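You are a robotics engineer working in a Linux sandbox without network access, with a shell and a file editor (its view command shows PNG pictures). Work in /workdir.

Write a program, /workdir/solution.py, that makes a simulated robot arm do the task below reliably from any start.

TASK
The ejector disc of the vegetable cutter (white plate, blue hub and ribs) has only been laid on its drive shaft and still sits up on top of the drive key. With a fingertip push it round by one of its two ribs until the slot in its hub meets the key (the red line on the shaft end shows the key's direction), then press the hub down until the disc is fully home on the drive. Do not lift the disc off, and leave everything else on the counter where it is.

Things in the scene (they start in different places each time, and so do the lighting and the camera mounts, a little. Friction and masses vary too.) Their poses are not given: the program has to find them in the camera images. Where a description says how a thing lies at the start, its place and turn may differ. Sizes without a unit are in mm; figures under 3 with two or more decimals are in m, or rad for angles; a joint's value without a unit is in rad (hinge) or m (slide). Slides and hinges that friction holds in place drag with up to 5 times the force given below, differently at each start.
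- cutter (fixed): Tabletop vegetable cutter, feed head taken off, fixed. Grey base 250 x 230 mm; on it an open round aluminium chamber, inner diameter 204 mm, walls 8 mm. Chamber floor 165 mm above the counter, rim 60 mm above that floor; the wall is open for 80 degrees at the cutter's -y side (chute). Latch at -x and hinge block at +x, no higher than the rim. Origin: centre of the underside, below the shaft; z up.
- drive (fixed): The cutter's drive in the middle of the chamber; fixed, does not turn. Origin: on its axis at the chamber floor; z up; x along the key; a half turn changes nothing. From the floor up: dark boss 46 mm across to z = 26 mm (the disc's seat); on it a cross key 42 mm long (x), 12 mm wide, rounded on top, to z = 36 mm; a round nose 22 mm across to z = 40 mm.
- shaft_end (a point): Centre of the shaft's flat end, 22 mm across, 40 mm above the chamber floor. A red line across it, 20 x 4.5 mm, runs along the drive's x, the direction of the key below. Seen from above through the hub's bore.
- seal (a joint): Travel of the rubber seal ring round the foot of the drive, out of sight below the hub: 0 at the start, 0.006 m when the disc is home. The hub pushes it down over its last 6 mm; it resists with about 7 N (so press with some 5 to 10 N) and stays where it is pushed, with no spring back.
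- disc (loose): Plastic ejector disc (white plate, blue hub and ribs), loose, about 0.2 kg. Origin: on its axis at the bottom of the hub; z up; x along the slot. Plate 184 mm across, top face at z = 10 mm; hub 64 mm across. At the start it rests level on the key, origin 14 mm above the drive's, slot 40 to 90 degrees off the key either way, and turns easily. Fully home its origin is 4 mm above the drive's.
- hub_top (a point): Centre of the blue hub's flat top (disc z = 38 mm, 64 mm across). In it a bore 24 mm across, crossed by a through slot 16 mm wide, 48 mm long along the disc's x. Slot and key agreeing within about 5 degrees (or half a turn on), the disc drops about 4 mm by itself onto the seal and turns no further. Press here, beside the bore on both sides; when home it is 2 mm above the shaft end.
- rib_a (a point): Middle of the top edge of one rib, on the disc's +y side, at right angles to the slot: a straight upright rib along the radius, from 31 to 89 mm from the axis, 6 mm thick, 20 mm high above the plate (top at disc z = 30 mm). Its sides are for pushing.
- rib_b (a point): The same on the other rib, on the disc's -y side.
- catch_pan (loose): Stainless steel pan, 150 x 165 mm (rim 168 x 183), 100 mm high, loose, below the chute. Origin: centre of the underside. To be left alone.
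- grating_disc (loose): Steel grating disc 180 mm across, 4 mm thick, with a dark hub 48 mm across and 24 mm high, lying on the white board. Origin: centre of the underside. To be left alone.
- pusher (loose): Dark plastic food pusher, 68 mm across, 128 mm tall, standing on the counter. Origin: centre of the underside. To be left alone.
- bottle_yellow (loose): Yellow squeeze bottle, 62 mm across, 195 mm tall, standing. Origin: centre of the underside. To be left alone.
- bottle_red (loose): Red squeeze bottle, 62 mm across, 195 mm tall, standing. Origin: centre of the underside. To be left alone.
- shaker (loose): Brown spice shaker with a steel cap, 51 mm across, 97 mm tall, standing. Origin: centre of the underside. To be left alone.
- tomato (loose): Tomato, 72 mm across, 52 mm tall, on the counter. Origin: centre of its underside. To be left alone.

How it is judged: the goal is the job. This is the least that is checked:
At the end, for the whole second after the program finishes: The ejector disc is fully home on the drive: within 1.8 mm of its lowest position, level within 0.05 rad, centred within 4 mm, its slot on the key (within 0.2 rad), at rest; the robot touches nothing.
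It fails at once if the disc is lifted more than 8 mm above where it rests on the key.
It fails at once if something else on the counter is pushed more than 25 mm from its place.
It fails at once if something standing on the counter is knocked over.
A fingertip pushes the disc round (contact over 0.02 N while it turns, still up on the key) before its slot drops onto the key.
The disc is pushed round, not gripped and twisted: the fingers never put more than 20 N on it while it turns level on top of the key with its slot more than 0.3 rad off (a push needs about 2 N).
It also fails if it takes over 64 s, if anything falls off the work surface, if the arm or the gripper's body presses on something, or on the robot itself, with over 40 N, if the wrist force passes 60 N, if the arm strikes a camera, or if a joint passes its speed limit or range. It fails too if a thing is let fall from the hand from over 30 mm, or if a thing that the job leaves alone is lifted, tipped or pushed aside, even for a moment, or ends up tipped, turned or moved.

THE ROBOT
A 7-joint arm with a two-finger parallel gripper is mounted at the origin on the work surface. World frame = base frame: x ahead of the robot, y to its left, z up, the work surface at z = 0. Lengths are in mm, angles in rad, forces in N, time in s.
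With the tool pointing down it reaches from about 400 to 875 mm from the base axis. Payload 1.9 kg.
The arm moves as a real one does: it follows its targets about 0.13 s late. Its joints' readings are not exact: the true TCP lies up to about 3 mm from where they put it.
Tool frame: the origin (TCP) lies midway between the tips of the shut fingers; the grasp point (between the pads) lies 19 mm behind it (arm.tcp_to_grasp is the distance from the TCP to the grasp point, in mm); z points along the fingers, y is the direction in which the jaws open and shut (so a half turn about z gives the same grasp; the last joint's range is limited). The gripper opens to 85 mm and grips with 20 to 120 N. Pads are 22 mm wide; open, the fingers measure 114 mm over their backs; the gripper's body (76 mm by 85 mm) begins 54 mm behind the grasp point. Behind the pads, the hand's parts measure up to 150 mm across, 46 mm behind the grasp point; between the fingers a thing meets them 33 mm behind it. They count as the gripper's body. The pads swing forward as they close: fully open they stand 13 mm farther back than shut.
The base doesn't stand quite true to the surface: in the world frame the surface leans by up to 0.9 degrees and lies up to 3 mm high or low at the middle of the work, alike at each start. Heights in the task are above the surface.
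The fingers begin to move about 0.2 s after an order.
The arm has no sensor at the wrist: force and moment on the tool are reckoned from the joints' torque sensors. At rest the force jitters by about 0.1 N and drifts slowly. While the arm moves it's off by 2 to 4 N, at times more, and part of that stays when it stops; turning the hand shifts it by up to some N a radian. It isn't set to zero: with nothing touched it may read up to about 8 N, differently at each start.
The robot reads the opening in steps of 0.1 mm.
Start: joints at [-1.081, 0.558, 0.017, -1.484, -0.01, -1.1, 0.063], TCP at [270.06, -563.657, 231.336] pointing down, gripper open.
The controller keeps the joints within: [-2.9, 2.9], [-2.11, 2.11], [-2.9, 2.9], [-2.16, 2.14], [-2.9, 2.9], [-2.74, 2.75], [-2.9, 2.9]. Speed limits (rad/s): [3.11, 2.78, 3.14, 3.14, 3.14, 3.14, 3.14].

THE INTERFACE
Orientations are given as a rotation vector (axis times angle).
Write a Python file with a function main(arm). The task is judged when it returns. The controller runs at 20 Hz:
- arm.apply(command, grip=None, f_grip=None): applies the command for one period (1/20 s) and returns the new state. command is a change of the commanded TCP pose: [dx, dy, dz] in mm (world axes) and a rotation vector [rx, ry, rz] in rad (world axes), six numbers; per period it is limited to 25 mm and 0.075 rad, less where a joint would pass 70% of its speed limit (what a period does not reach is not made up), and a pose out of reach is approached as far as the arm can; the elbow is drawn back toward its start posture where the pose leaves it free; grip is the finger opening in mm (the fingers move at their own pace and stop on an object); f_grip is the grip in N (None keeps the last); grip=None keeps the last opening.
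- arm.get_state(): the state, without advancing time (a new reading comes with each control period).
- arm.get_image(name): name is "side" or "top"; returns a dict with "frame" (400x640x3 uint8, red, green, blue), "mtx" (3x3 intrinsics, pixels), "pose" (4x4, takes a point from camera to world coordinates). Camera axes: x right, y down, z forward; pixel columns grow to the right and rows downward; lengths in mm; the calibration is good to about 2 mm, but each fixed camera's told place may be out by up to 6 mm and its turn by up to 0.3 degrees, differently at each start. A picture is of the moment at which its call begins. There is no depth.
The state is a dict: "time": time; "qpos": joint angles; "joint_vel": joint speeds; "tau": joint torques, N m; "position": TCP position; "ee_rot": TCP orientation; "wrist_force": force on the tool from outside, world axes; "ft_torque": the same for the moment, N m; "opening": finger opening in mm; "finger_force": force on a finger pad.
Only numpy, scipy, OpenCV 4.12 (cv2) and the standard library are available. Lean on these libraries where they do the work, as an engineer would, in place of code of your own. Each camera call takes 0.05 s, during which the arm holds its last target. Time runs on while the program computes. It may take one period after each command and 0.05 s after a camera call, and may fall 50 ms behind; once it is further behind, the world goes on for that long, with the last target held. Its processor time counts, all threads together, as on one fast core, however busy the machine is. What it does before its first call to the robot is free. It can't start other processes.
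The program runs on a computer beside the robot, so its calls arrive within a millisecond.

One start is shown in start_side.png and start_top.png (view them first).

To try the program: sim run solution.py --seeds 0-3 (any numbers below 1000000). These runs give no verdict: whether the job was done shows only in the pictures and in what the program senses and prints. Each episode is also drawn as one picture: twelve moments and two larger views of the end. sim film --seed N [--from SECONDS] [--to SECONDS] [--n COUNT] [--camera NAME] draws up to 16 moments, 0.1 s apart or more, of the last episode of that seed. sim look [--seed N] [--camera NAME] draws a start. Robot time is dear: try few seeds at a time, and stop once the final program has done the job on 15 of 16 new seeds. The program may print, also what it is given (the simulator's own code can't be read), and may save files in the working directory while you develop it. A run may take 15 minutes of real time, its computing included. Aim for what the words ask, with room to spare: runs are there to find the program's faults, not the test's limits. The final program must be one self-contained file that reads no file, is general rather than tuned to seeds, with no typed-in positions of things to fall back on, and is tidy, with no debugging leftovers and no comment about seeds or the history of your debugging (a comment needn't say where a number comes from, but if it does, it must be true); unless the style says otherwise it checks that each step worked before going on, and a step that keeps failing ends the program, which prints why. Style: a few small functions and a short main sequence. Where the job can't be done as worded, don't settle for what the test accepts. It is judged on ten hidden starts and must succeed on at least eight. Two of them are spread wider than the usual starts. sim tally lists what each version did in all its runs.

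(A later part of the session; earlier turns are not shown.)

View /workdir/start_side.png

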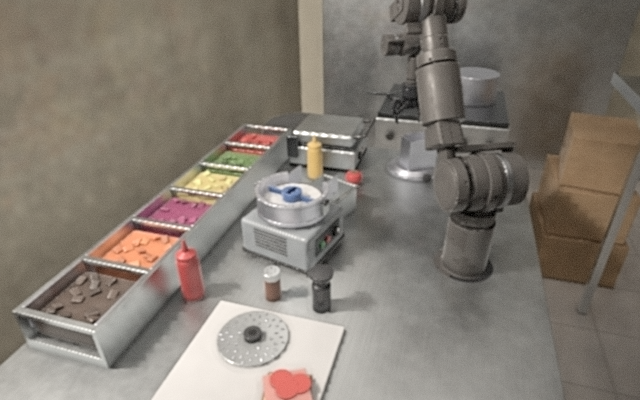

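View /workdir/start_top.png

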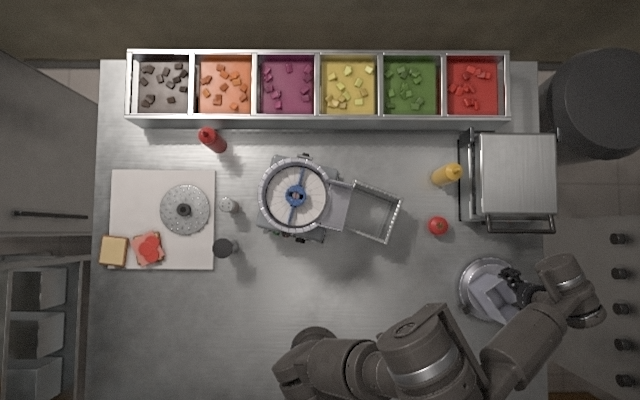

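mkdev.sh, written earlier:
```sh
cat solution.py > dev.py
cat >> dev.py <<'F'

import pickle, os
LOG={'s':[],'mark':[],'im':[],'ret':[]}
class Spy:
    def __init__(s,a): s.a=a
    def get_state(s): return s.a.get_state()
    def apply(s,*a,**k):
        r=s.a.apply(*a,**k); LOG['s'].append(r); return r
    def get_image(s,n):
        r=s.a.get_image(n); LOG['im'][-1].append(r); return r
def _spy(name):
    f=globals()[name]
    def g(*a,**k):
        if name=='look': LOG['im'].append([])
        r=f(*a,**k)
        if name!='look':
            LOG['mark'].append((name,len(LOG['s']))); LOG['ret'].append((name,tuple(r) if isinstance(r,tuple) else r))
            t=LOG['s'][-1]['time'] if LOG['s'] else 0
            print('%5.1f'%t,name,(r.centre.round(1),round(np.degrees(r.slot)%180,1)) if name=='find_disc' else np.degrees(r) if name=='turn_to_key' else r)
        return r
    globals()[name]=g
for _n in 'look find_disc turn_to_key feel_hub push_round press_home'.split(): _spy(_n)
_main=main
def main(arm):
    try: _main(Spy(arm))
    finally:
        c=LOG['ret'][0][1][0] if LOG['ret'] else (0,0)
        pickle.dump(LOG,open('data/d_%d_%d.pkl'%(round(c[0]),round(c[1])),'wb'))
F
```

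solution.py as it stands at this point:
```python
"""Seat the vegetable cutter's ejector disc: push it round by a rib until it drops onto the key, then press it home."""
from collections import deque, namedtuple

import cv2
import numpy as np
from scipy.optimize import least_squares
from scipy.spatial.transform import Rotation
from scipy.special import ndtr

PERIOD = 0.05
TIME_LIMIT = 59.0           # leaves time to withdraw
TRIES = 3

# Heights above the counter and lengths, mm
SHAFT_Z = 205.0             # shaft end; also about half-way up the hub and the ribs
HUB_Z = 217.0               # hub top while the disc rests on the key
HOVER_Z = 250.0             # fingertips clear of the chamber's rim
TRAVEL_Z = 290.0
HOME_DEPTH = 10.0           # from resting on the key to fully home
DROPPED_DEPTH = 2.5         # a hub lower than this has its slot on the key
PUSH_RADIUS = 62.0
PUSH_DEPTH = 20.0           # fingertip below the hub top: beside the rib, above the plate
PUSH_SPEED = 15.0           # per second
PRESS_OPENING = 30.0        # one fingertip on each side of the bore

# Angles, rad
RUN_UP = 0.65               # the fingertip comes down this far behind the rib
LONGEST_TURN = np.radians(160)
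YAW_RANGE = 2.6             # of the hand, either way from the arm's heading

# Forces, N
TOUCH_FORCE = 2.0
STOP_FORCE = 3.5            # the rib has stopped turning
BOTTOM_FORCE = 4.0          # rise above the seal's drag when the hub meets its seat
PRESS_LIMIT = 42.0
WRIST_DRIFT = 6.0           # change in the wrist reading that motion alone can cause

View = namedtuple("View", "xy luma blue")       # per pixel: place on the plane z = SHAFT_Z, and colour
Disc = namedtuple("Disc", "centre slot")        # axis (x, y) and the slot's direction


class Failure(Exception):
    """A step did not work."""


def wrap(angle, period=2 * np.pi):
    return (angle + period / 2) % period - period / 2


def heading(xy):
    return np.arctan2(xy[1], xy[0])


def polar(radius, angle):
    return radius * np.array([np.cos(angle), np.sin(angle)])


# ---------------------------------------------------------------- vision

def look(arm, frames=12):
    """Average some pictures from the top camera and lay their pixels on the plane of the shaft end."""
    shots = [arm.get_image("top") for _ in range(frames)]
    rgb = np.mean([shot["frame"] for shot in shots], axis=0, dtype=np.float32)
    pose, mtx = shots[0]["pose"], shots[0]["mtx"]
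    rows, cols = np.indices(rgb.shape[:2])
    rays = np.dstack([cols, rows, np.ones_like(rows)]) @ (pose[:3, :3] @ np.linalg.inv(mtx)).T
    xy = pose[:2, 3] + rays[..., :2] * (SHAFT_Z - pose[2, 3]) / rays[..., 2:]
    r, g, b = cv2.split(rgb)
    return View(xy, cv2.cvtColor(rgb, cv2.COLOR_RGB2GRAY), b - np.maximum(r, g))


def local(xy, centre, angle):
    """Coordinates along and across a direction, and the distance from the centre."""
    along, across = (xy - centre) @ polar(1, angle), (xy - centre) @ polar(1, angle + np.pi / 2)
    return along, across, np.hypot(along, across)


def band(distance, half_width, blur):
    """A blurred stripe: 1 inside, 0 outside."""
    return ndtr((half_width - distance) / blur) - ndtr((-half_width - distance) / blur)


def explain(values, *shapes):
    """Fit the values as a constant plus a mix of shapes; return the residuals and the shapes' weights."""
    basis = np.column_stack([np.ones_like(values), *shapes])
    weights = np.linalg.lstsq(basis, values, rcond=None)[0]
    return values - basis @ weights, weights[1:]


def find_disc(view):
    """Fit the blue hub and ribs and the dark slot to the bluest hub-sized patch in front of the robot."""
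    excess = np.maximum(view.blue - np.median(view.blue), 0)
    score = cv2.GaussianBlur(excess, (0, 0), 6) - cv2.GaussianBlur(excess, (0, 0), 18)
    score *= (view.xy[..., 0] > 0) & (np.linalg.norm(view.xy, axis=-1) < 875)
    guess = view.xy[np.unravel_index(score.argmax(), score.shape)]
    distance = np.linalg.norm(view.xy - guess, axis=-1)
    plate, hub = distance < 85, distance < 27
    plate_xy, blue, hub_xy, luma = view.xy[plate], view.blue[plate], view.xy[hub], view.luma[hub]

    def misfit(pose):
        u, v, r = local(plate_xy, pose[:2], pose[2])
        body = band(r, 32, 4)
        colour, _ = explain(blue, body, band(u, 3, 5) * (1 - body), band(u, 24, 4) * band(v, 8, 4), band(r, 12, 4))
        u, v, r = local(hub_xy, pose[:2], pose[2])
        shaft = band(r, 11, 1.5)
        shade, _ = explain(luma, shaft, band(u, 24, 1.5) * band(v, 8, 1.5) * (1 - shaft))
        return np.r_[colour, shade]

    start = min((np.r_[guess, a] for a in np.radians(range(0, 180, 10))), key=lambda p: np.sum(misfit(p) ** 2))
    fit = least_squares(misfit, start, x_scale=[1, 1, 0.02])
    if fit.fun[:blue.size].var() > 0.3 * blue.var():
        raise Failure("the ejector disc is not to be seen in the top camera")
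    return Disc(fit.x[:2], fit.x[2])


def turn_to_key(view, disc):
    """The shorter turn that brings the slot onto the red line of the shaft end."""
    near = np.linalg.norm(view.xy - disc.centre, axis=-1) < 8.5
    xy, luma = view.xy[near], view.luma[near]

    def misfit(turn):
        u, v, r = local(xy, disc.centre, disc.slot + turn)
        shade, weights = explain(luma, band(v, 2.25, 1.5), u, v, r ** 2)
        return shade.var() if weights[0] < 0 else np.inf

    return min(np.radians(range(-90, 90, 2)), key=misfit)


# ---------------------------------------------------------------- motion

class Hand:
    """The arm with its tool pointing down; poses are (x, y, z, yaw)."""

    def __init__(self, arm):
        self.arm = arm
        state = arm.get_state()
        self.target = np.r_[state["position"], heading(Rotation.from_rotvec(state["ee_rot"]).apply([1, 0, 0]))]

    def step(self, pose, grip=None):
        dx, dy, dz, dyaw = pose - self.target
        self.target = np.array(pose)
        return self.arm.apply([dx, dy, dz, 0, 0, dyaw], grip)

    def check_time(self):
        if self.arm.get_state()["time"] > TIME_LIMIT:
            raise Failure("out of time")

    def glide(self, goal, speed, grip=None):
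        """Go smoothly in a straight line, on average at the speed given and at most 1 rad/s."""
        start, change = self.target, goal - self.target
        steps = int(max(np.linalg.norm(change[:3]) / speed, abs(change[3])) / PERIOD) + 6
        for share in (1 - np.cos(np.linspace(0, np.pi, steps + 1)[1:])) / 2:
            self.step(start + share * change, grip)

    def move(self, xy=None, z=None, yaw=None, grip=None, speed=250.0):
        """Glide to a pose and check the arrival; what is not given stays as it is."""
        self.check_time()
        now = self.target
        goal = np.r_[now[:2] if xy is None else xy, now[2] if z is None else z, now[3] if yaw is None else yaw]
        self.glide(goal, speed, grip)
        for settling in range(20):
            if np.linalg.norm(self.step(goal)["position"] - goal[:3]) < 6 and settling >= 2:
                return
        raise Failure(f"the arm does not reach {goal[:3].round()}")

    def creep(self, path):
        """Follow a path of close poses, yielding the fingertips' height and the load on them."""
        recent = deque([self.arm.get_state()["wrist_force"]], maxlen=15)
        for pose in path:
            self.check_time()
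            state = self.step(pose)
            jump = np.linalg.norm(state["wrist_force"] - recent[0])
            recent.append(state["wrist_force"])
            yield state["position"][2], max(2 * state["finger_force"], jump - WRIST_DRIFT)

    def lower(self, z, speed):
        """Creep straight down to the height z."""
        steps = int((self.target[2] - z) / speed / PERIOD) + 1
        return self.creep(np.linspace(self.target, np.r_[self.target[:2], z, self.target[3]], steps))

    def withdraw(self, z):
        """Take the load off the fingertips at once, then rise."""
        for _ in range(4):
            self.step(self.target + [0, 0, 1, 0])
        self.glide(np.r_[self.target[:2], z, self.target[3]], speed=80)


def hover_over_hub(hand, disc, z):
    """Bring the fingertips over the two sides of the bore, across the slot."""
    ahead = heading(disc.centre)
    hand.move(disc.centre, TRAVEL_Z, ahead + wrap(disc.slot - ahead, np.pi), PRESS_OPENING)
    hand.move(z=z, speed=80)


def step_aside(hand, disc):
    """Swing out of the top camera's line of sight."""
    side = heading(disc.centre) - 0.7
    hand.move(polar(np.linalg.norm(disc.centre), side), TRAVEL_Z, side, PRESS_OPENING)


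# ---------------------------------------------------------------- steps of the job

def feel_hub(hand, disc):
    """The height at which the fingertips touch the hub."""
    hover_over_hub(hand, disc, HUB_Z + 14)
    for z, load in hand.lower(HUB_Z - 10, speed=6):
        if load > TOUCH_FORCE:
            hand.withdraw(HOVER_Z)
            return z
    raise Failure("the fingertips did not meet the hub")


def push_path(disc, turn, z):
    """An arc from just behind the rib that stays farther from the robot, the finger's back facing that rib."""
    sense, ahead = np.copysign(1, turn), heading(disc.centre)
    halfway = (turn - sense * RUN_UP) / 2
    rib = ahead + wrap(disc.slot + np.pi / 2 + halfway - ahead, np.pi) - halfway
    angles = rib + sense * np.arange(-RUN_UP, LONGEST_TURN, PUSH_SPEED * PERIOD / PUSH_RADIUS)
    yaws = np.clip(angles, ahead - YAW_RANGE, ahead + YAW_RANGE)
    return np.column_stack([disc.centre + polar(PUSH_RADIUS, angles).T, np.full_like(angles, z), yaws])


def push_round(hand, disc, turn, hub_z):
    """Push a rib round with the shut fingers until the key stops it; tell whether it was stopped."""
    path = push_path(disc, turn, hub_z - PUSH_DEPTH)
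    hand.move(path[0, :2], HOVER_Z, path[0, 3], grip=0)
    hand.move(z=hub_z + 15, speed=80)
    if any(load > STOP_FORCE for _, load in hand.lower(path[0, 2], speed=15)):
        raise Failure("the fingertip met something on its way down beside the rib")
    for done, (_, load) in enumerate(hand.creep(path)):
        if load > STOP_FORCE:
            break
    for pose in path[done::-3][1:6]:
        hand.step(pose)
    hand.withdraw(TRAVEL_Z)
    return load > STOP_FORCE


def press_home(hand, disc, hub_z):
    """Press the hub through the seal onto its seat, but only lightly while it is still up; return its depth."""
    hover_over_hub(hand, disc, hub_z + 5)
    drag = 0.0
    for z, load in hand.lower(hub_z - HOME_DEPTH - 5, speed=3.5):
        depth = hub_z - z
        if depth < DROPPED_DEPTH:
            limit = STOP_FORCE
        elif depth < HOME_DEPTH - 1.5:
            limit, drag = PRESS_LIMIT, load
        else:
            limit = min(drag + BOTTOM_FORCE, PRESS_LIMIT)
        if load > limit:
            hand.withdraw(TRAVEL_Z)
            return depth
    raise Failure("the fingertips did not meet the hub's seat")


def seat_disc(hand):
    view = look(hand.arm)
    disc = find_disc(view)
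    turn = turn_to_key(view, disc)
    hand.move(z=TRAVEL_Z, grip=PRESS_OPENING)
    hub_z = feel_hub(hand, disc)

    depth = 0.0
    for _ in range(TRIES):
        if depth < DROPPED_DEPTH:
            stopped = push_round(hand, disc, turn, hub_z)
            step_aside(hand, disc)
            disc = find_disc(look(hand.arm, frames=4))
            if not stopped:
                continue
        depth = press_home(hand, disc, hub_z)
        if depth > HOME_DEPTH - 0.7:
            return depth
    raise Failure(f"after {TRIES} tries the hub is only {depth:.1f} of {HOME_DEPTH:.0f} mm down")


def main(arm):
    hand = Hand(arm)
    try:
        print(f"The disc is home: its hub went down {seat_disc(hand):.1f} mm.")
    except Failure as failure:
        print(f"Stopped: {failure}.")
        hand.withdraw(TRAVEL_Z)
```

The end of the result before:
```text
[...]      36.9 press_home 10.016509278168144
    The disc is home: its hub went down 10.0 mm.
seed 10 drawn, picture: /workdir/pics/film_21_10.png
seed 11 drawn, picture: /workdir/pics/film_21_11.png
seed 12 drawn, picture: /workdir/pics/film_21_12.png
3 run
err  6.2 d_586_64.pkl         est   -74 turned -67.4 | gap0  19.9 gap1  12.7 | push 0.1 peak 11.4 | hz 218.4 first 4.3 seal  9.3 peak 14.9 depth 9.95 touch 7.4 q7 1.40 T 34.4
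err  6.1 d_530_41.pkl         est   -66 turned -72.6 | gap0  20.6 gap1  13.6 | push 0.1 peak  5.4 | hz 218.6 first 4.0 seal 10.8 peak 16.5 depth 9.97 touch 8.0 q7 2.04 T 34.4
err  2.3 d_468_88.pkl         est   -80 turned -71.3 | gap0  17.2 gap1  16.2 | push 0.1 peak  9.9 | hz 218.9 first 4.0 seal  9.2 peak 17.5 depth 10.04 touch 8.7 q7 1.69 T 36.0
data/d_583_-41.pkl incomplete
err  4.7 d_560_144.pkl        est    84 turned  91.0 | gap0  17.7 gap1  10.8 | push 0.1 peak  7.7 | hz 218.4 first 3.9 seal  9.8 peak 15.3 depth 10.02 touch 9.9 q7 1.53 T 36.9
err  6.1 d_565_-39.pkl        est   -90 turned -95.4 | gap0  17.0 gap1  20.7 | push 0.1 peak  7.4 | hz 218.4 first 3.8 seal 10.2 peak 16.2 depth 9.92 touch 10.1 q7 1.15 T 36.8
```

```bash
cd /workdir; python3 - <<'E'
import pickle,numpy as np
L=pickle.load(open('/workdir/data/d_583_-41.pkl','rb'))
for s in L['s'][-140:-10:2]: print('%.2f'%s['time'],s['position'].round(2),'%.2f'%(218.356-s['position'][2]),s['wrist_force'].round(1),round(2*s['finger_force'],1),s['opening'])
E
sim film --seed 10 --from 30 --to 38 --n 8
```

View /workdir/pics/film_21_10.png

```text
29.80 [583.07 -42.36 222.52] -4.16 [0.2 3.2 3. ] 0.0 29.975
29.90 [583.02 -42.36 221.96] -3.60 [0.2 3.1 3.1] 0.0 29.975
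30.00 [582.99 -42.36 221.41] -3.05 [0.1 3.1 3.2] 0.0 29.975
30.10 [582.97 -42.35 221.09] -2.73 [0.1 3.3 3.2] 0.0 29.975
30.20 [583.08 -42.36 221.46] -3.11 [0.1 3.1 3.1] 0.0 29.975
30.30 [583.18 -42.36 221.72] -3.37 [0.4 3.  2.9] 0.0 29.975
30.40 [583.2  -42.35 221.61] -3.25 [0.2 3.1 3. ] 0.0 29.975
30.50 [583.2  -42.35 221.3 ] -2.94 [0.4 3.1 3.3] 0.0 29.975
30.60 [583.2  -42.35 220.96] -2.60 [0.4 3.1 3.2] 0.0 29.975
30.70 [583.2  -42.35 220.62] -2.27 [0.1 3.2 3.3] 0.0 29.975
30.80 [583.2  -42.35 220.29] -1.94 [0.1 3.1 3.3] 0.0 29.975
30.90 [583.21 -42.35 219.96] -1.60 [0.2 3.2 3.5] 0.0 29.975
31.00 [583.21 -42.36 219.61] -1.26 [0.1 3.4 3.8] 0.0 29.975
31.10 [583.2  -42.35 219.26] -0.90 [0.2 3.6 3.8] 0.0 29.975
31.20 [583.21 -42.36 218.91] -0.55 [0.2 3.5 3.8] 0.0 29.975
31.30 [583.21 -42.35 218.56] -0.20 [0.1 3.6 3.6] 0.0 29.975
31.40 [583.21 -42.35 218.21] 0.15 [0.2 3.5 3.6] 0.0 29.975
31.50 [583.21 -42.35 217.86] 0.50 [0.1 3.6 3.3] 0.0 29.975
31.60 [583.21 -42.35 217.5 ] 0.85 [-0.1  3.7  3.4] 0.0 29.975
31.70 [583.21 -42.35 217.17] 1.19 [-0.1  3.9  3.4] 0.0 29.975
31.80 [583.21 -42.35 216.83] 1.53 [0.2 3.6 3.4] 0.0 29.975
31.90 [583.22 -42.35 216.51] 1.84 [0.3 3.8 3.5] 0.0 29.975
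32.00 [583.22 -42.35 216.19] 2.16 [0.6 3.8 3.4] 0.0 29.975
32.10 [583.23 -42.35 215.89] 2.47 [0.5 3.7 3.4] 0.0 29.975
32.20 [583.24 -42.35 215.58] 2.77 [0.6 3.7 3.2] 0.0 29.975
32.30 [583.24 -42.35 215.29] 3.07 [0.5 3.5 3.3] 0.0 29.975
32.40 [583.25 -42.35 215.  ] 3.36 [0.3 3.7 3.2] 0.0 29.975
32.50 [583.27 -42.35 214.71] 3.64 [0.1 3.7 3.1] 0.0 29.975
32.60 [583.26 -42.36 214.45] 3.90 [-0.4  3.7  4.8] 1.6 29.975
32.70 [583.24 -42.42 214.36] 4.00 [-1.6  4.3 10.1] 6.6 29.975
32.80 [583.25 -42.45 214.25] 4.11 [-2.3  4.7 13.1] 9.6 29.975
32.90 [583.25 -42.45 214.  ] 4.36 [-2.6  4.5 13.2] 9.6 29.975
33.00 [583.25 -42.45 213.73] 4.62 [-2.7  4.5 13.4] 9.6 29.975
33.10 [583.25 -42.45 213.48] 4.88 [-2.6  4.3 13.3] 9.6 29.975
33.20 [583.25 -42.45 213.22] 5.13 [-2.9  4.4 13.2] 9.6 29.975
33.30 [583.25 -42.46 212.98] 5.38 [-3.1  4.4 13.2] 9.6 29.975
33.40 [583.25 -42.45 212.74] 5.62 [-3.5  4.5 13.3] 9.6 29.975
33.50 [583.25 -42.45 212.5 ] 5.85 [-3.5  4.4 13.3] 9.6 29.975
33.60 [583.25 -42.46 212.27] 6.09 [-3.2  4.3 13.2] 9.6 29.975
33.70 [583.26 -42.46 212.04] 6.32 [-3.1  4.3 13.2] 9.7 29.975
33.80 [583.26 -42.46 211.82] 6.54 [-3.2  4.3 13.3] 9.7 29.975
33.90 [583.26 -42.46 211.59] 6.76 [-3.1  4.2 13.3] 9.7 29.975
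34.00 [583.26 -42.46 211.38] 6.98 [-3.1  4.1 13.5] 9.7 29.975
34.10 [583.27 -42.46 211.16] 7.20 [-3.2  4.  13.6] 9.7 29.975
34.20 [583.27 -42.46 210.95] 7.41 [-3.3  4.1 13.7] 9.7 29.975
34.30 [583.28 -42.46 210.74] 7.61 [-3.4  3.8 13.7] 9.7 29.975
34.40 [583.28 -42.45 210.54] 7.82 [-3.3  3.8 13.9] 9.7 29.975
34.50 [583.29 -42.45 210.33] 8.02 [-3.4  3.6 13.8] 9.7 29.975
34.60 [583.29 -42.45 210.13] 8.22 [-3.5  3.5 13.6] 9.7 29.975
34.70 [583.29 -42.45 209.93] 8.43 [-3.5  3.6 13.7] 9.7 29.975
34.80 [583.3  -42.45 209.74] 8.62 [-3.4  3.8 13.8] 9.8 29.975
34.90 [583.31 -42.45 209.55] 8.81 [-3.7  3.8 13.9] 9.8 29.975
35.00 [583.31 -42.45 209.35] 9.00 [-3.7  3.8 14. ] 9.8 29.975
35.10 [583.31 -42.45 209.17] 9.19 [-3.7  3.7 13.9] 9.8 29.975
35.20 [583.32 -42.45 208.98] 9.37 [-4.   3.7 14. ] 9.8 29.975
35.30 [583.32 -42.44 208.8 ] 9.56 [-4.   3.7 14. ] 9.8 29.975
35.40 [583.34 -42.45 208.78] 9.58 [-4.4  3.7 14.1] 9.8 29.975
35.50 [583.37 -42.45 208.75] 9.60 [-4.9  3.9 14.2] 9.9 29.975
35.60 [583.18 -42.43 208.73] 9.63 [-1.1  3.4 10.9] 6.7 29.975
35.70 [582.5  -42.38 208.71] 9.64 [3.4 2.7 6.8] 3.2 29.975
35.80 [578.72 -42.2  210.4 ] 7.96 [0.1 3.6 2.6] 0.0 29.975
35.90 [580.1  -42.07 217.73] 0.62 [0.4 3.1 2.9] 0.0 29.975
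36.00 [581.69 -42.47 227.47] -9.11 [0.2 3.3 2.8] 0.0 29.975
36.10 [582.4  -42.41 237.54] -19.18 [0.8 3.9 3.1] 0.0 29.975
36.20 [582.8  -42.38 247.72] -29.37 [1.  4.9 3.1] 0.0 29.975
picture: /workdir/pics/part_0_10.png
```

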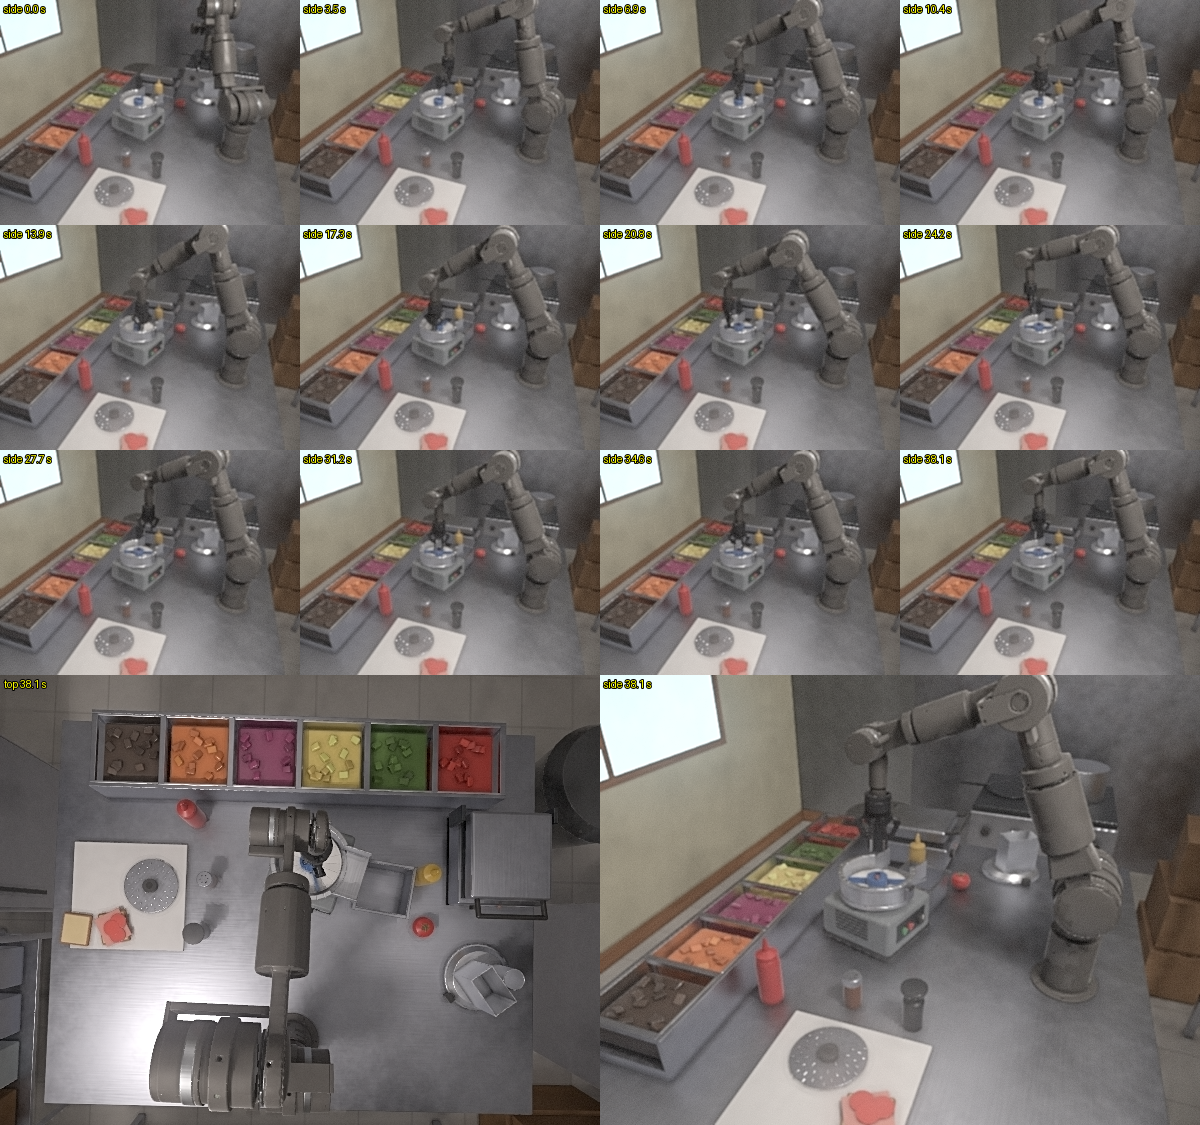

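```bash
cd /workdir; python3 - <<'E'
import pickle,numpy as np,glob
from scipy.spatial.transform import Rotation as R
L=pickle.load(open('/workdir/data/d_583_-41.pkl','rb'))
for s in L['s'][-175::6]+L['s'][-1:]: print('%.2f'%s['time'],s['position'].round(2),s['qpos'].round(4),R.from_rotvec(s['ee_rot']).as_matrix()[:2,2].round(4))
for f in glob.glob('data/d_*'):
    L=pickle.load(open(f,'rb')); print(f,L['s'][-1]['position'].round(1))
    hz=[r[1] for r in L['ret'] if r[0]=='feel_hub'][0]; M=dict(L['mark'])
    z=np.array([s['position'][2] for s in L['s'][M['feel_hub']:M['push_round']]]); z=z[z<hz-14][10:-10]; print('   push depth',(hz-z).min().round(1),(hz-z).max().round(1))
E
```

```text
28.05 [577.46 -53.79 292.75] [ 0.0825  0.4691 -0.1784 -1.4886  0.0887 -1.1885  1.1889] [0.0033 0.0017]
28.35 [582.71 -42.51 291.7 ] [ 0.0904  0.4742 -0.1601 -1.4805  0.0788 -1.1918  1.2252] [0.0013 0.0003]
28.65 [586.34 -40.26 283.53] [ 0.0843  0.48   -0.1446 -1.4911  0.0724 -1.1694  1.2305] [ 0.0063 -0.0002]
28.95 [583.72 -42.15 254.81] [ 0.073   0.4999 -0.1317 -1.5366  0.0702 -1.1093  1.2321] [ 0.0004 -0.0001]
29.25 [583.14 -42.36 230.62] [ 0.065   0.5195 -0.1199 -1.571   0.0681 -1.056   1.2337] [-0.0008 -0.0001]
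29.55 [583.16 -42.37 223.89] [ 0.0581  0.5237 -0.1093 -1.5816  0.0631 -1.0406  1.2379] [-0.0009 -0.0002]
29.85 [583.05 -42.36 222.23] [ 0.0518  0.5237 -0.0997 -1.5849  0.0575 -1.0382  1.2426] [-0.0024 -0.0002]
30.15 [583.01 -42.35 221.24] [ 0.0462  0.5226 -0.0911 -1.5884  0.0525 -1.0353  1.2468] [-0.0023 -0.0002]
30.45 [583.2  -42.35 221.46] [ 0.0412  0.5198 -0.0835 -1.5916  0.0481 -1.0324  1.2505] [-0.0001 -0.0001]
30.75 [583.2  -42.35 220.46] [ 0.0367  0.5192 -0.0766 -1.5945  0.0442 -1.0296  1.2538] [-0.     -0.0001]
31.05 [583.21 -42.35 219.44] [ 0.0326  0.5188 -0.0705 -1.5973  0.0407 -1.0269  1.2568] [ 0.     -0.0001]
31.35 [583.21 -42.36 218.38] [ 0.029   0.5186 -0.0651 -1.5999  0.0376 -1.0243  1.2594] [ 0.     -0.0001]
31.65 [583.22 -42.35 217.34] [ 0.0258  0.5186 -0.0602 -1.6024  0.0349 -1.0216  1.2618] [ 0.     -0.0001]
31.95 [583.22 -42.35 216.36] [ 0.0229  0.5186 -0.0558 -1.6047  0.0324 -1.019   1.2639] [ 0.0001 -0.0001]
32.25 [583.24 -42.35 215.43] [ 0.0203  0.5186 -0.052  -1.6069  0.0302 -1.0165  1.2658] [ 0.0004 -0.0001]
32.55 [583.27 -42.35 214.57] [ 0.018   0.5186 -0.0485 -1.609   0.0283 -1.014   1.2674] [ 0.0007 -0.0001]
32.85 [583.26 -42.45 214.13] [ 0.0161  0.5185 -0.0456 -1.6102  0.0263 -1.0129  1.269 ] [ 0.0006 -0.0003]
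33.15 [583.25 -42.45 213.35] [ 0.0143  0.5185 -0.0429 -1.6122  0.0247 -1.0105  1.2703] [ 0.0009 -0.0004]
33.45 [583.25 -42.46 212.62] [ 0.0126  0.5185 -0.0405 -1.6141  0.0233 -1.0081  1.2715] [ 0.0014 -0.0003]
33.75 [583.26 -42.46 211.93] [ 0.0112  0.5185 -0.0383 -1.6159  0.0221 -1.0058  1.2726] [ 0.0019 -0.0003]
34.05 [583.27 -42.45 211.27] [ 0.0099  0.5185 -0.0364 -1.6176  0.0211 -1.0034  1.2735] [ 0.0024 -0.0003]
34.35 [583.28 -42.46 210.64] [ 0.0087  0.5185 -0.0347 -1.6193  0.0201 -1.0011  1.2743] [ 0.003  -0.0003]
34.65 [583.29 -42.45 210.03] [ 0.0077  0.5185 -0.0332 -1.6209  0.0193 -0.9989  1.2751] [ 0.0037 -0.0003]
34.95 [583.31 -42.45 209.45] [ 0.0068  0.5185 -0.0318 -1.6225  0.0186 -0.9966  1.2757] [ 0.0043 -0.0003]
35.25 [583.32 -42.45 208.89] [ 0.006   0.5185 -0.0306 -1.624   0.0179 -0.9944  1.2763] [ 0.005  -0.0003]
35.55 [583.33 -42.44 208.74] [ 0.0052  0.5185 -0.0293 -1.6243  0.0171 -0.9943  1.2771] [ 0.0048 -0.0003]
35.85 [579.07 -42.16 213.51] [ 0.0039  0.5131 -0.0274 -1.619   0.0163 -1.0183  1.2783] [-0.0086  0.0006]
36.15 [582.62 -42.39 242.63] [ 0.0018  0.4852 -0.0242 -1.5813  0.0126 -1.0759  1.2808] [-0.0006 -0.0002]
36.45 [583.22 -42.36 271.57] [-1.2000e-03  4.5920e-01 -1.9800e-02 -1.5419e+00  9.5000e-03 -1.1401e+00
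  1.2835e+00] [ 0.0005 -0.0001]
36.75 [583.35 -42.36 289.03] [-0.0037  0.4449 -0.0162 -1.5165  0.0074 -1.1796  1.2854] [ 0.0007 -0.0001]
36.75 [583.35 -42.36 289.03] [-0.0037  0.4449 -0.0162 -1.5165  0.0074 -1.1796  1.2854] [ 0.0007 -0.0001]
data/d_530_41.pkl [528.7  41.2 289.2]
   push depth 18.6 21.0
data/d_565_-39.pkl [563.1 -39.  289.1]
   push depth 18.3 22.1
data/d_560_144.pkl [557.7 143.4 288.8]
   push depth 18.7 20.1
data/d_468_88.pkl [469.1  87.3 289. ]
   push depth 18.9 21.7
data/d_583_-41.pkl [583.3 -42.4 289. ]
   push depth 18.8 21.8
data/d_586_64.pkl [584.1  66.1 289. ]
   push depth 18.0 21.4
```

```bash
cd /workdir; python3 - <<'E'
s=open('solution.py').read()
def rep(a,b):
    global s
    assert s.count(a)==1,a
    s=s.replace(a,b)
rep("hand.lower(HUB_Z - 10, speed=6)","hand.lower(HUB_Z - OVERTRAVEL, speed=6)")
rep("hand.lower(hub_z - HOME_DEPTH - 5, speed=3.5)","hand.lower(hub_z - HOME_DEPTH - OVERTRAVEL, speed=3.5)")
rep("PUSH_RADIUS = 62.0\n","OVERTRAVEL = 15.0           # aim this far past a contact: joint friction holds a creeping arm back\nPUSH_RADIUS = 62.0\n")
rep("if depth > HOME_DEPTH - 0.7:","if abs(depth - HOME_DEPTH) < 0.7:")
rep("the hub is only {depth:.1f} of {HOME_DEPTH:.0f} mm down","the hub is {depth:.1f} mm down instead of {HOME_DEPTH:.0f}")
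open('solution.py','w').write(s)
E
sh mkdev.sh; sim run dev.py --seeds 10
# fault A: wrong way round + 8 mm extra vision error ; fault B: false stop half-way through the first push
cp dev.py fa.py; cat >> fa.py <<'E'
_t=turn_to_key; _f=find_disc
def turn_to_key(v,d): return -_t(v,Disc(d.centre-[6,-6],d.slot))
def find_disc(v):
    d=_f(v); return Disc(d.centre+[6,-6],d.slot)
E
cp dev.py fb.py; cat >> fb.py <<'E'
_c=Hand.creep; _n=[0]
def _creep(self,path):
    arc=abs(path[0,2]-path[-1,2])<1e-6; _n[0]+=arc
    for i,(z,l) in enumerate(_c(self,path)): yield z,(9 if arc and _n[0]==1 and i==90 else l)
Hand.creep=_creep
E
sim run fa.py --seeds 9; sim run fb.py --seeds 8
```

```text
seed 10: ran (38.3 s)
  peaks (forces smoothed over 0.04 s; joint_speed as a share of its limit): {'wrist_N': 22.92, 'joint_speed': 0.39}
  printed:
      0.0 find_disc (array([582.7, -41.1]), np.float64(0.6))
      0.0 turn_to_key -74.0
      8.6 feel_hub 218.3222466615523
     23.8 push_round True
     26.1 find_disc (array([583.1, -42. ]), np.float64(105.2))
     37.0 press_home 9.9297001961298
    The disc is home: its hub went down 9.9 mm.
seed 10 drawn, picture: /workdir/pics/film_22_10.png
1 run
seed 9: ran (42.5 s)
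  peaks (forces smoothed over 0.04 s; joint_speed as a share of its limit): {'wrist_N': 17.81, 'joint_speed': 0.37}
  printed:
      0.0 find_disc (array([ 553.9, -115. ]), np.float64(29.5))
      0.0 turn_to_key -46.0
      8.2 feel_hub 218.494535408326
     28.7 push_round True
     31.3 find_disc (array([ 552.5, -114.6]), np.float64(169.9))
     41.2 press_home 10.0132477698466
    The disc is home: its hub went down 10.0 mm.
seed 9 drawn, picture: /workdir/pics/film_23_9.png
1 run
seed 8: ran (52.9 s)
  peaks (forces smoothed over 0.04 s; joint_speed as a share of its limit): {'wrist_N': 18.79, 'joint_speed': 0.39}
  printed:
      0.0 find_disc (array([529.7,  41.1]), np.float64(32.9))
      0.0 turn_to_key -66.0
      8.7 feel_hub 218.5714362971387
     19.4 push_round True
     21.1 find_disc (array([529.,  41.]), np.float64(174.4))
     27.8 press_home 0.08453702719080525
     39.5 push_round True
     41.8 find_disc (array([530.4,  41.3]), np.float64(144.3))
     51.6 press_home 10.06468496250497
    The disc is home: its hub went down 10.1 mm.
seed 8 drawn, picture: /workdir/pics/film_24_8.png
1 run
```

```bash
cd /workdir; cat solution.py; sim run solution.py --seeds 100-107
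```

```text
"""Seat the vegetable cutter's ejector disc: push it round by a rib until it drops onto the key, then press it home."""
from collections import deque, namedtuple

import cv2
import numpy as np
from scipy.optimize import least_squares
from scipy.spatial.transform import Rotation
from scipy.special import ndtr

PERIOD = 0.05
TIME_LIMIT = 59.0           # leaves time to withdraw
TRIES = 3

# Heights above the counter and lengths, mm
SHAFT_Z = 205.0             # shaft end; also about half-way up the hub and the ribs
HUB_Z = 217.0               # hub top while the disc rests on the key
HOVER_Z = 250.0             # fingertips clear of the chamber's rim
TRAVEL_Z = 290.0
HOME_DEPTH = 10.0           # from resting on the key to fully home
DROPPED_DEPTH = 2.5         # a hub lower than this has its slot on the key
OVERTRAVEL = 15.0           # aim this far past a contact: joint friction holds a creeping arm back
PUSH_RADIUS = 62.0
PUSH_DEPTH = 20.0           # fingertip below the hub top: beside the rib, above the plate
PUSH_SPEED = 15.0           # per second
PRESS_OPENING = 30.0        # one fingertip on each side of the bore

# Angles, rad
RUN_UP = 0.65               # the fingertip comes down this far behind the rib
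LONGEST_TURN = np.radians(160)
YAW_RANGE = 2.6             # of the hand, either way from the arm's heading

# Forces, N
TOUCH_FORCE = 2.0
STOP_FORCE = 3.5            # the rib has stopped turning
BOTTOM_FORCE = 4.0          # rise above the seal's drag when the hub meets its seat
PRESS_LIMIT = 42.0
WRIST_DRIFT = 6.0           # change in the wrist reading that motion alone can cause

View = namedtuple("View", "xy luma blue")       # per pixel: place on the plane z = SHAFT_Z, and colour
Disc = namedtuple("Disc", "centre slot")        # axis (x, y) and the slot's direction


class Failure(Exception):
    """A step did not work."""


def wrap(angle, period=2 * np.pi):
    return (angle + period / 2) % period - period / 2


def heading(xy):
    return np.arctan2(xy[1], xy[0])


def polar(radius, angle):
    return radius * np.array([np.cos(angle), np.sin(angle)])


# ---------------------------------------------------------------- vision

def look(arm, frames=12):
    """Average some pictures from the top camera and lay their pixels on the plane of the shaft end."""
    shots = [arm.get_image("top") for _ in range(frames)]
    rgb = np.mean([shot["frame"] for shot in shots], axis=0, dtype=np.float32)
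    pose, mtx = shots[0]["pose"], shots[0]["mtx"]
    rows, cols = np.indices(rgb.shape[:2])
    rays = np.dstack([cols, rows, np.ones_like(rows)]) @ (pose[:3, :3] @ np.linalg.inv(mtx)).T
    xy = pose[:2, 3] + rays[..., :2] * (SHAFT_Z - pose[2, 3]) / rays[..., 2:]
    r, g, b = cv2.split(rgb)
    return View(xy, cv2.cvtColor(rgb, cv2.COLOR_RGB2GRAY), b - np.maximum(r, g))


def local(xy, centre, angle):
    """Coordinates along and across a direction, and the distance from the centre."""
    along, across = (xy - centre) @ polar(1, angle), (xy - centre) @ polar(1, angle + np.pi / 2)
    return along, across, np.hypot(along, across)


def band(distance, half_width, blur):
    """A blurred stripe: 1 inside, 0 outside."""
    return ndtr((half_width - distance) / blur) - ndtr((-half_width - distance) / blur)


def explain(values, *shapes):
    """Fit the values as a constant plus a mix of shapes; return the residuals and the shapes' weights."""
    basis = np.column_stack([np.ones_like(values), *shapes])
    weights = np.linalg.lstsq(basis, values, rcond=None)[0]
    return values - basis @ weights, weights[1:]


def find_disc(view):
    """Fit the blue hub and ribs and the dark slot to the bluest hub-sized patch in front of the robot."""
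    excess = np.maximum(view.blue - np.median(view.blue), 0)
    score = cv2.GaussianBlur(excess, (0, 0), 6) - cv2.GaussianBlur(excess, (0, 0), 18)
    score *= (view.xy[..., 0] > 0) & (np.linalg.norm(view.xy, axis=-1) < 875)
    guess = view.xy[np.unravel_index(score.argmax(), score.shape)]
    distance = np.linalg.norm(view.xy - guess, axis=-1)
    plate, hub = distance < 85, distance < 27
    plate_xy, blue, hub_xy, luma = view.xy[plate], view.blue[plate], view.xy[hub], view.luma[hub]

    def misfit(pose):
        u, v, r = local(plate_xy, pose[:2], pose[2])
        body = band(r, 32, 4)
        colour, _ = explain(blue, body, band(u, 3, 5) * (1 - body), band(u, 24, 4) * band(v, 8, 4), band(r, 12, 4))
        u, v, r = local(hub_xy, pose[:2], pose[2])
        shaft = band(r, 11, 1.5)
        shade, _ = explain(luma, shaft, band(u, 24, 1.5) * band(v, 8, 1.5) * (1 - shaft))
        return np.r_[colour, shade]

    start = min((np.r_[guess, a] for a in np.radians(range(0, 180, 10))), key=lambda p: np.sum(misfit(p) ** 2))
    fit = least_squares(misfit, start, x_scale=[1, 1, 0.02])
    if fit.fun[:blue.size].var() > 0.3 * blue.var():
        raise Failure("the ejector disc is not to be seen in the top camera")
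    return Disc(fit.x[:2], fit.x[2])


def turn_to_key(view, disc):
    """The shorter turn that brings the slot onto the red line of the shaft end."""
    near = np.linalg.norm(view.xy - disc.centre, axis=-1) < 8.5
    xy, luma = view.xy[near], view.luma[near]

    def misfit(turn):
        u, v, r = local(xy, disc.centre, disc.slot + turn)
        shade, weights = explain(luma, band(v, 2.25, 1.5), u, v, r ** 2)
        return shade.var() if weights[0] < 0 else np.inf

    return min(np.radians(range(-90, 90, 2)), key=misfit)


# ---------------------------------------------------------------- motion

class Hand:
    """The arm with its tool pointing down; poses are (x, y, z, yaw)."""

    def __init__(self, arm):
        self.arm = arm
        state = arm.get_state()
        self.target = np.r_[state["position"], heading(Rotation.from_rotvec(state["ee_rot"]).apply([1, 0, 0]))]

    def step(self, pose, grip=None):
        dx, dy, dz, dyaw = pose - self.target
        self.target = np.array(pose)
        return self.arm.apply([dx, dy, dz, 0, 0, dyaw], grip)

    def check_time(self):
        if self.arm.get_state()["time"] > TIME_LIMIT:
            raise Failure("out of time")

    def glide(self, goal, speed, grip=None):
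        """Go smoothly in a straight line, on average at the speed given and at most 1 rad/s."""
        start, change = self.target, goal - self.target
        steps = int(max(np.linalg.norm(change[:3]) / speed, abs(change[3])) / PERIOD) + 6
        for share in (1 - np.cos(np.linspace(0, np.pi, steps + 1)[1:])) / 2:
            self.step(start + share * change, grip)

    def move(self, xy=None, z=None, yaw=None, grip=None, speed=250.0):
        """Glide to a pose and check the arrival; what is not given stays as it is."""
        self.check_time()
        now = self.target
        goal = np.r_[now[:2] if xy is None else xy, now[2] if z is None else z, now[3] if yaw is None else yaw]
        self.glide(goal, speed, grip)
        for settling in range(20):
            if np.linalg.norm(self.step(goal)["position"] - goal[:3]) < 6 and settling >= 2:
                return
        raise Failure(f"the arm does not reach {goal[:3].round()}")

    def creep(self, path):
        """Follow a path of close poses, yielding the fingertips' height and the load on them."""
        recent = deque([self.arm.get_state()["wrist_force"]], maxlen=15)
        for pose in path:
            self.check_time()
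            state = self.step(pose)
            jump = np.linalg.norm(state["wrist_force"] - recent[0])
            recent.append(state["wrist_force"])
            yield state["position"][2], max(2 * state["finger_force"], jump - WRIST_DRIFT)

    def lower(self, z, speed):
        """Creep straight down to the height z."""
        steps = int((self.target[2] - z) / speed / PERIOD) + 1
        return self.creep(np.linspace(self.target, np.r_[self.target[:2], z, self.target[3]], steps))

    def withdraw(self, z):
        """Take the load off the fingertips at once, then rise."""
        for _ in range(4):
            self.step(self.target + [0, 0, 1, 0])
        self.glide(np.r_[self.target[:2], z, self.target[3]], speed=80)


def hover_over_hub(hand, disc, z):
    """Bring the fingertips over the two sides of the bore, across the slot."""
    ahead = heading(disc.centre)
    hand.move(disc.centre, TRAVEL_Z, ahead + wrap(disc.slot - ahead, np.pi), PRESS_OPENING)
    hand.move(z=z, speed=80)


def step_aside(hand, disc):
    """Swing out of the top camera's line of sight."""
    side = heading(disc.centre) - 0.7
    hand.move(polar(np.linalg.norm(disc.centre), side), TRAVEL_Z, side, PRESS_OPENING)


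# ---------------------------------------------------------------- steps of the job

def feel_hub(hand, disc):
    """The height at which the fingertips touch the hub."""
    hover_over_hub(hand, disc, HUB_Z + 14)
    for z, load in hand.lower(HUB_Z - OVERTRAVEL, speed=6):
        if load > TOUCH_FORCE:
            hand.withdraw(HOVER_Z)
            return z
    raise Failure("the fingertips did not meet the hub")


def push_path(disc, turn, z):
    """An arc from just behind the rib that stays farther from the robot, the finger's back facing that rib."""
    sense, ahead = np.copysign(1, turn), heading(disc.centre)
    halfway = (turn - sense * RUN_UP) / 2
    rib = ahead + wrap(disc.slot + np.pi / 2 + halfway - ahead, np.pi) - halfway
    angles = rib + sense * np.arange(-RUN_UP, LONGEST_TURN, PUSH_SPEED * PERIOD / PUSH_RADIUS)
    yaws = np.clip(angles, ahead - YAW_RANGE, ahead + YAW_RANGE)
    return np.column_stack([disc.centre + polar(PUSH_RADIUS, angles).T, np.full_like(angles, z), yaws])


def push_round(hand, disc, turn, hub_z):
    """Push a rib round with the shut fingers until the key stops it; tell whether it was stopped."""
    path = push_path(disc, turn, hub_z - PUSH_DEPTH)
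    hand.move(path[0, :2], HOVER_Z, path[0, 3], grip=0)
    hand.move(z=hub_z + 15, speed=80)
    if any(load > STOP_FORCE for _, load in hand.lower(path[0, 2], speed=15)):
        raise Failure("the fingertip met something on its way down beside the rib")
    for done, (_, load) in enumerate(hand.creep(path)):
        if load > STOP_FORCE:
            break
    for pose in path[done::-3][1:6]:
        hand.step(pose)
    hand.withdraw(TRAVEL_Z)
    return load > STOP_FORCE


def press_home(hand, disc, hub_z):
    """Press the hub through the seal onto its seat, but only lightly while it is still up; return its depth."""
    hover_over_hub(hand, disc, hub_z + 5)
    drag = 0.0
    for z, load in hand.lower(hub_z - HOME_DEPTH - OVERTRAVEL, speed=3.5):
        depth = hub_z - z
        if depth < DROPPED_DEPTH:
            limit = STOP_FORCE
        elif depth < HOME_DEPTH - 1.5:
            limit, drag = PRESS_LIMIT, load
        else:
            limit = min(drag + BOTTOM_FORCE, PRESS_LIMIT)
        if load > limit:
            hand.withdraw(TRAVEL_Z)
            return depth
    raise Failure("the fingertips did not meet the hub's seat")


def seat_disc(hand):
    view = look(hand.arm)
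    disc = find_disc(view)
    turn = turn_to_key(view, disc)
    hand.move(z=TRAVEL_Z, grip=PRESS_OPENING)
    hub_z = feel_hub(hand, disc)

    depth = 0.0
    for _ in range(TRIES):
        if depth < DROPPED_DEPTH:
            stopped = push_round(hand, disc, turn, hub_z)
            step_aside(hand, disc)
            disc = find_disc(look(hand.arm, frames=4))
            if not stopped:
                continue
        depth = press_home(hand, disc, hub_z)
        if abs(depth - HOME_DEPTH) < 0.7:
            return depth
    raise Failure(f"after {TRIES} tries the hub is {depth:.1f} mm down instead of {HOME_DEPTH:.0f}")


def main(arm):
    hand = Hand(arm)
    try:
        print(f"The disc is home: its hub went down {seat_disc(hand):.1f} mm.")
    except Failure as failure:
        print(f"Stopped: {failure}.")
        hand.withdraw(TRAVEL_Z)
seed 100: ran (36.8 s)
  peaks (forces smoothed over 0.04 s; joint_speed as a share of its limit): {'wrist_N': 18.2, 'joint_speed': 0.39}
  printed:
    The disc is home: its hub went down 10.1 mm.
seed 101: ran (37.1 s, 0.05 s of it while the program computed)
  peaks (forces smoothed over 0.04 s; joint_speed as a share of its limit): {'wrist_N': 13.69, 'joint_speed': 0.37}
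  printed:
    The disc is home: its hub went down 10.0 mm.
seed 102: ran (35.8 s)
  peaks (forces smoothed over 0.04 s; joint_speed as a share of its limit): {'wrist_N': 15.88, 'joint_speed': 0.38}
  printed:
    The disc is home: its hub went down 10.0 mm.
seed 103: ran (35.85 s, 0.05 s of it while the program computed)
  peaks (forces smoothed over 0.04 s; joint_speed as a share of its limit): {'wrist_N': 17.36, 'joint_speed': 0.37}
  printed:
    The disc is home: its hub went down 10.0 mm.
seed 104: ran (37.75 s, 0.05 s of it while the program computed)
  peaks (forces smoothed over 0.04 s; joint_speed as a share of its limit): {'wrist_N': 11.84, 'joint_speed': 0.37}
  printed:
    The disc is home: its hub went down 10.0 mm.
seed 105: ran (36.6 s)
  peaks (forces smoothed over 0.04 s; joint_speed as a share of its limit): {'wrist_N': 17.79, 'joint_speed': 0.34}
  printed:
    The disc is home: its hub went down 9.9 mm.
seed 106: ran (35.2 s)
  peaks (forces smoothed over 0.04 s; joint_speed as a share of its limit): {'wrist_N': 15.17, 'joint_speed': 0.33}
  printed:
    The disc is home: its hub went down 10.0 mm.
seed 107: ran (34.9 s)
  peaks (forces smoothed over 0.04 s; joint_speed as a share of its limit): {'wrist_N': 18.28, 'joint_speed': 0.39}
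  printed:
    The disc is home: its hub went down 10.1 mm.
seed 100 drawn, picture: /workdir/pics/film_32_100.png
seed 101 drawn, picture: /workdir/pics/film_32_101.png
seed 102 drawn, picture: /workdir/pics/film_32_102.png
seed 103 drawn, picture: /workdir/pics/film_32_103.png
seed 104 drawn, picture: /workdir/pics/film_32_104.png
seed 105 drawn, picture: /workdir/pics/film_32_105.png
seed 106 drawn, picture: /workdir/pics/film_32_106.png
seed 107 drawn, picture: /workdir/pics/film_32_107.png
8 run
```

```bash
cd /workdir; sim run solution.py --seeds 108-115 | grep -v drawn; sim tally; sim film --seed 108 --from 12 --to 36 --n 12
```

View /workdir/pics/film_32_104.png

```text
seed 108: ran (37.65 s, 0.05 s of it while the program computed)
  peaks (forces smoothed over 0.04 s; joint_speed as a share of its limit): {'wrist_N': 17.04, 'joint_speed': 0.37}
  printed:
    The disc is home: its hub went down 10.1 mm.
seed 109: ran (38.71 s, 0.06 s of it while the program computed)
  peaks (forces smoothed over 0.04 s; joint_speed as a share of its limit): {'wrist_N': 15.77, 'joint_speed': 0.42}
  printed:
    The disc is home: its hub went down 10.1 mm.
seed 110: ran (37.31 s, 0.06 s of it while the program computed)
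  peaks (forces smoothed over 0.04 s; joint_speed as a share of its limit): {'wrist_N': 16.68, 'joint_speed': 0.38}
  printed:
    The disc is home: its hub went down 9.9 mm.
seed 111: ran (35.55 s, 0.05 s of it while the program computed)
  peaks (forces smoothed over 0.04 s; joint_speed as a share of its limit): {'wrist_N': 16.06, 'joint_speed': 0.34}
  printed:
    The disc is home: its hub went down 10.1 mm.
seed 112: ran (36.2 s, 0.05 s of it while the program computed)
  peaks (forces smoothed over 0.04 s; joint_speed as a share of its limit): {'wrist_N': 15.23, 'joint_speed': 0.37}
  printed:
    The disc is home: its hub went down 9.9 mm.
seed 113: ran (37.86 s, 0.06 s of it while the program computed)
  peaks (forces smoothed over 0.04 s; joint_speed as a share of its limit): {'wrist_N': 16.94, 'joint_speed': 0.39}
  printed:
    The disc is home: its hub went down 10.0 mm.
seed 114: ran (33.76 s, 0.06 s of it while the program computed)
  peaks (forces smoothed over 0.04 s; joint_speed as a share of its limit): {'wrist_N': 16.62, 'joint_speed': 0.38}
  printed:
    The disc is home: its hub went down 10.0 mm.
seed 115: ran (34.55 s)
  peaks (forces smoothed over 0.04 s; joint_speed as a share of its limit): {'wrist_N': 16.86, 'joint_speed': 0.53}
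  printed:
    The disc is home: its hub went down 9.9 mm.
8 run
version 1, probe.py: 4 runs, on seeds 0-3; peak wrist force 0 N, highest fall 0 mm, largest shift of a thing to be left alone 0 mm
version 2, exp1.py: 1 runs, on seeds 0; peak wrist force 29 N, highest fall 0 mm, largest shift of a thing to be left alone 0 mm
version 3, dev.py: 4 runs, on seeds 1-4; peak wrist force 21 N, highest fall 0 mm, largest shift of a thing to be left alone 0 mm
version 4, dev.py: 6 runs, on seeds 1,5-9; peak wrist force 27 N, highest fall 0 mm, largest shift of a thing to be left alone 0 mm
version 5, dev.py: 6 runs, on seeds 5,7-8,10-12; peak wrist force 19 N, highest fall 0 mm, largest shift of a thing to be left alone 0 mm
version 6, dev.py: 1 runs, on seeds 10; peak wrist force 23 N, highest fall 0 mm, largest shift of a thing to be left alone 0 mm
version 7, fa.py: 1 runs, on seeds 9; peak wrist force 18 N, highest fall 0 mm, largest shift of a thing to be left alone 0 mm
version 8, fb.py: 1 runs, on seeds 8; peak wrist force 19 N, highest fall 0 mm, largest shift of a thing to be left alone 0 mm
version 9, solution.py as it stands: 16 runs, on seeds 100-115; peak wrist force 18 N, highest fall 0 mm, largest shift of a thing to be left alone 0 mm
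picture: /workdir/pics/part_1_108.png
```

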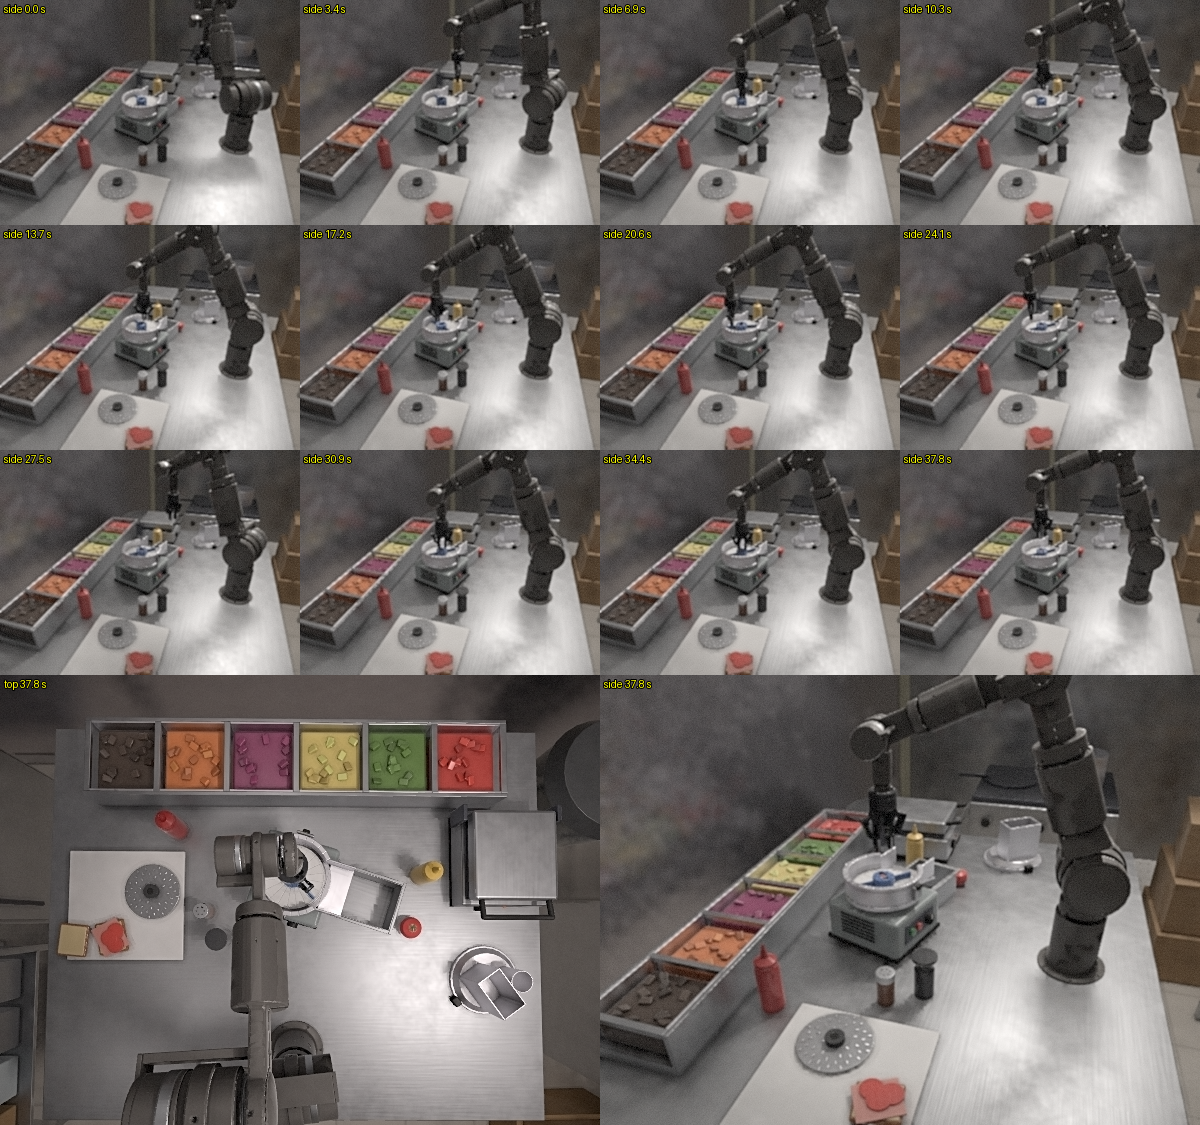

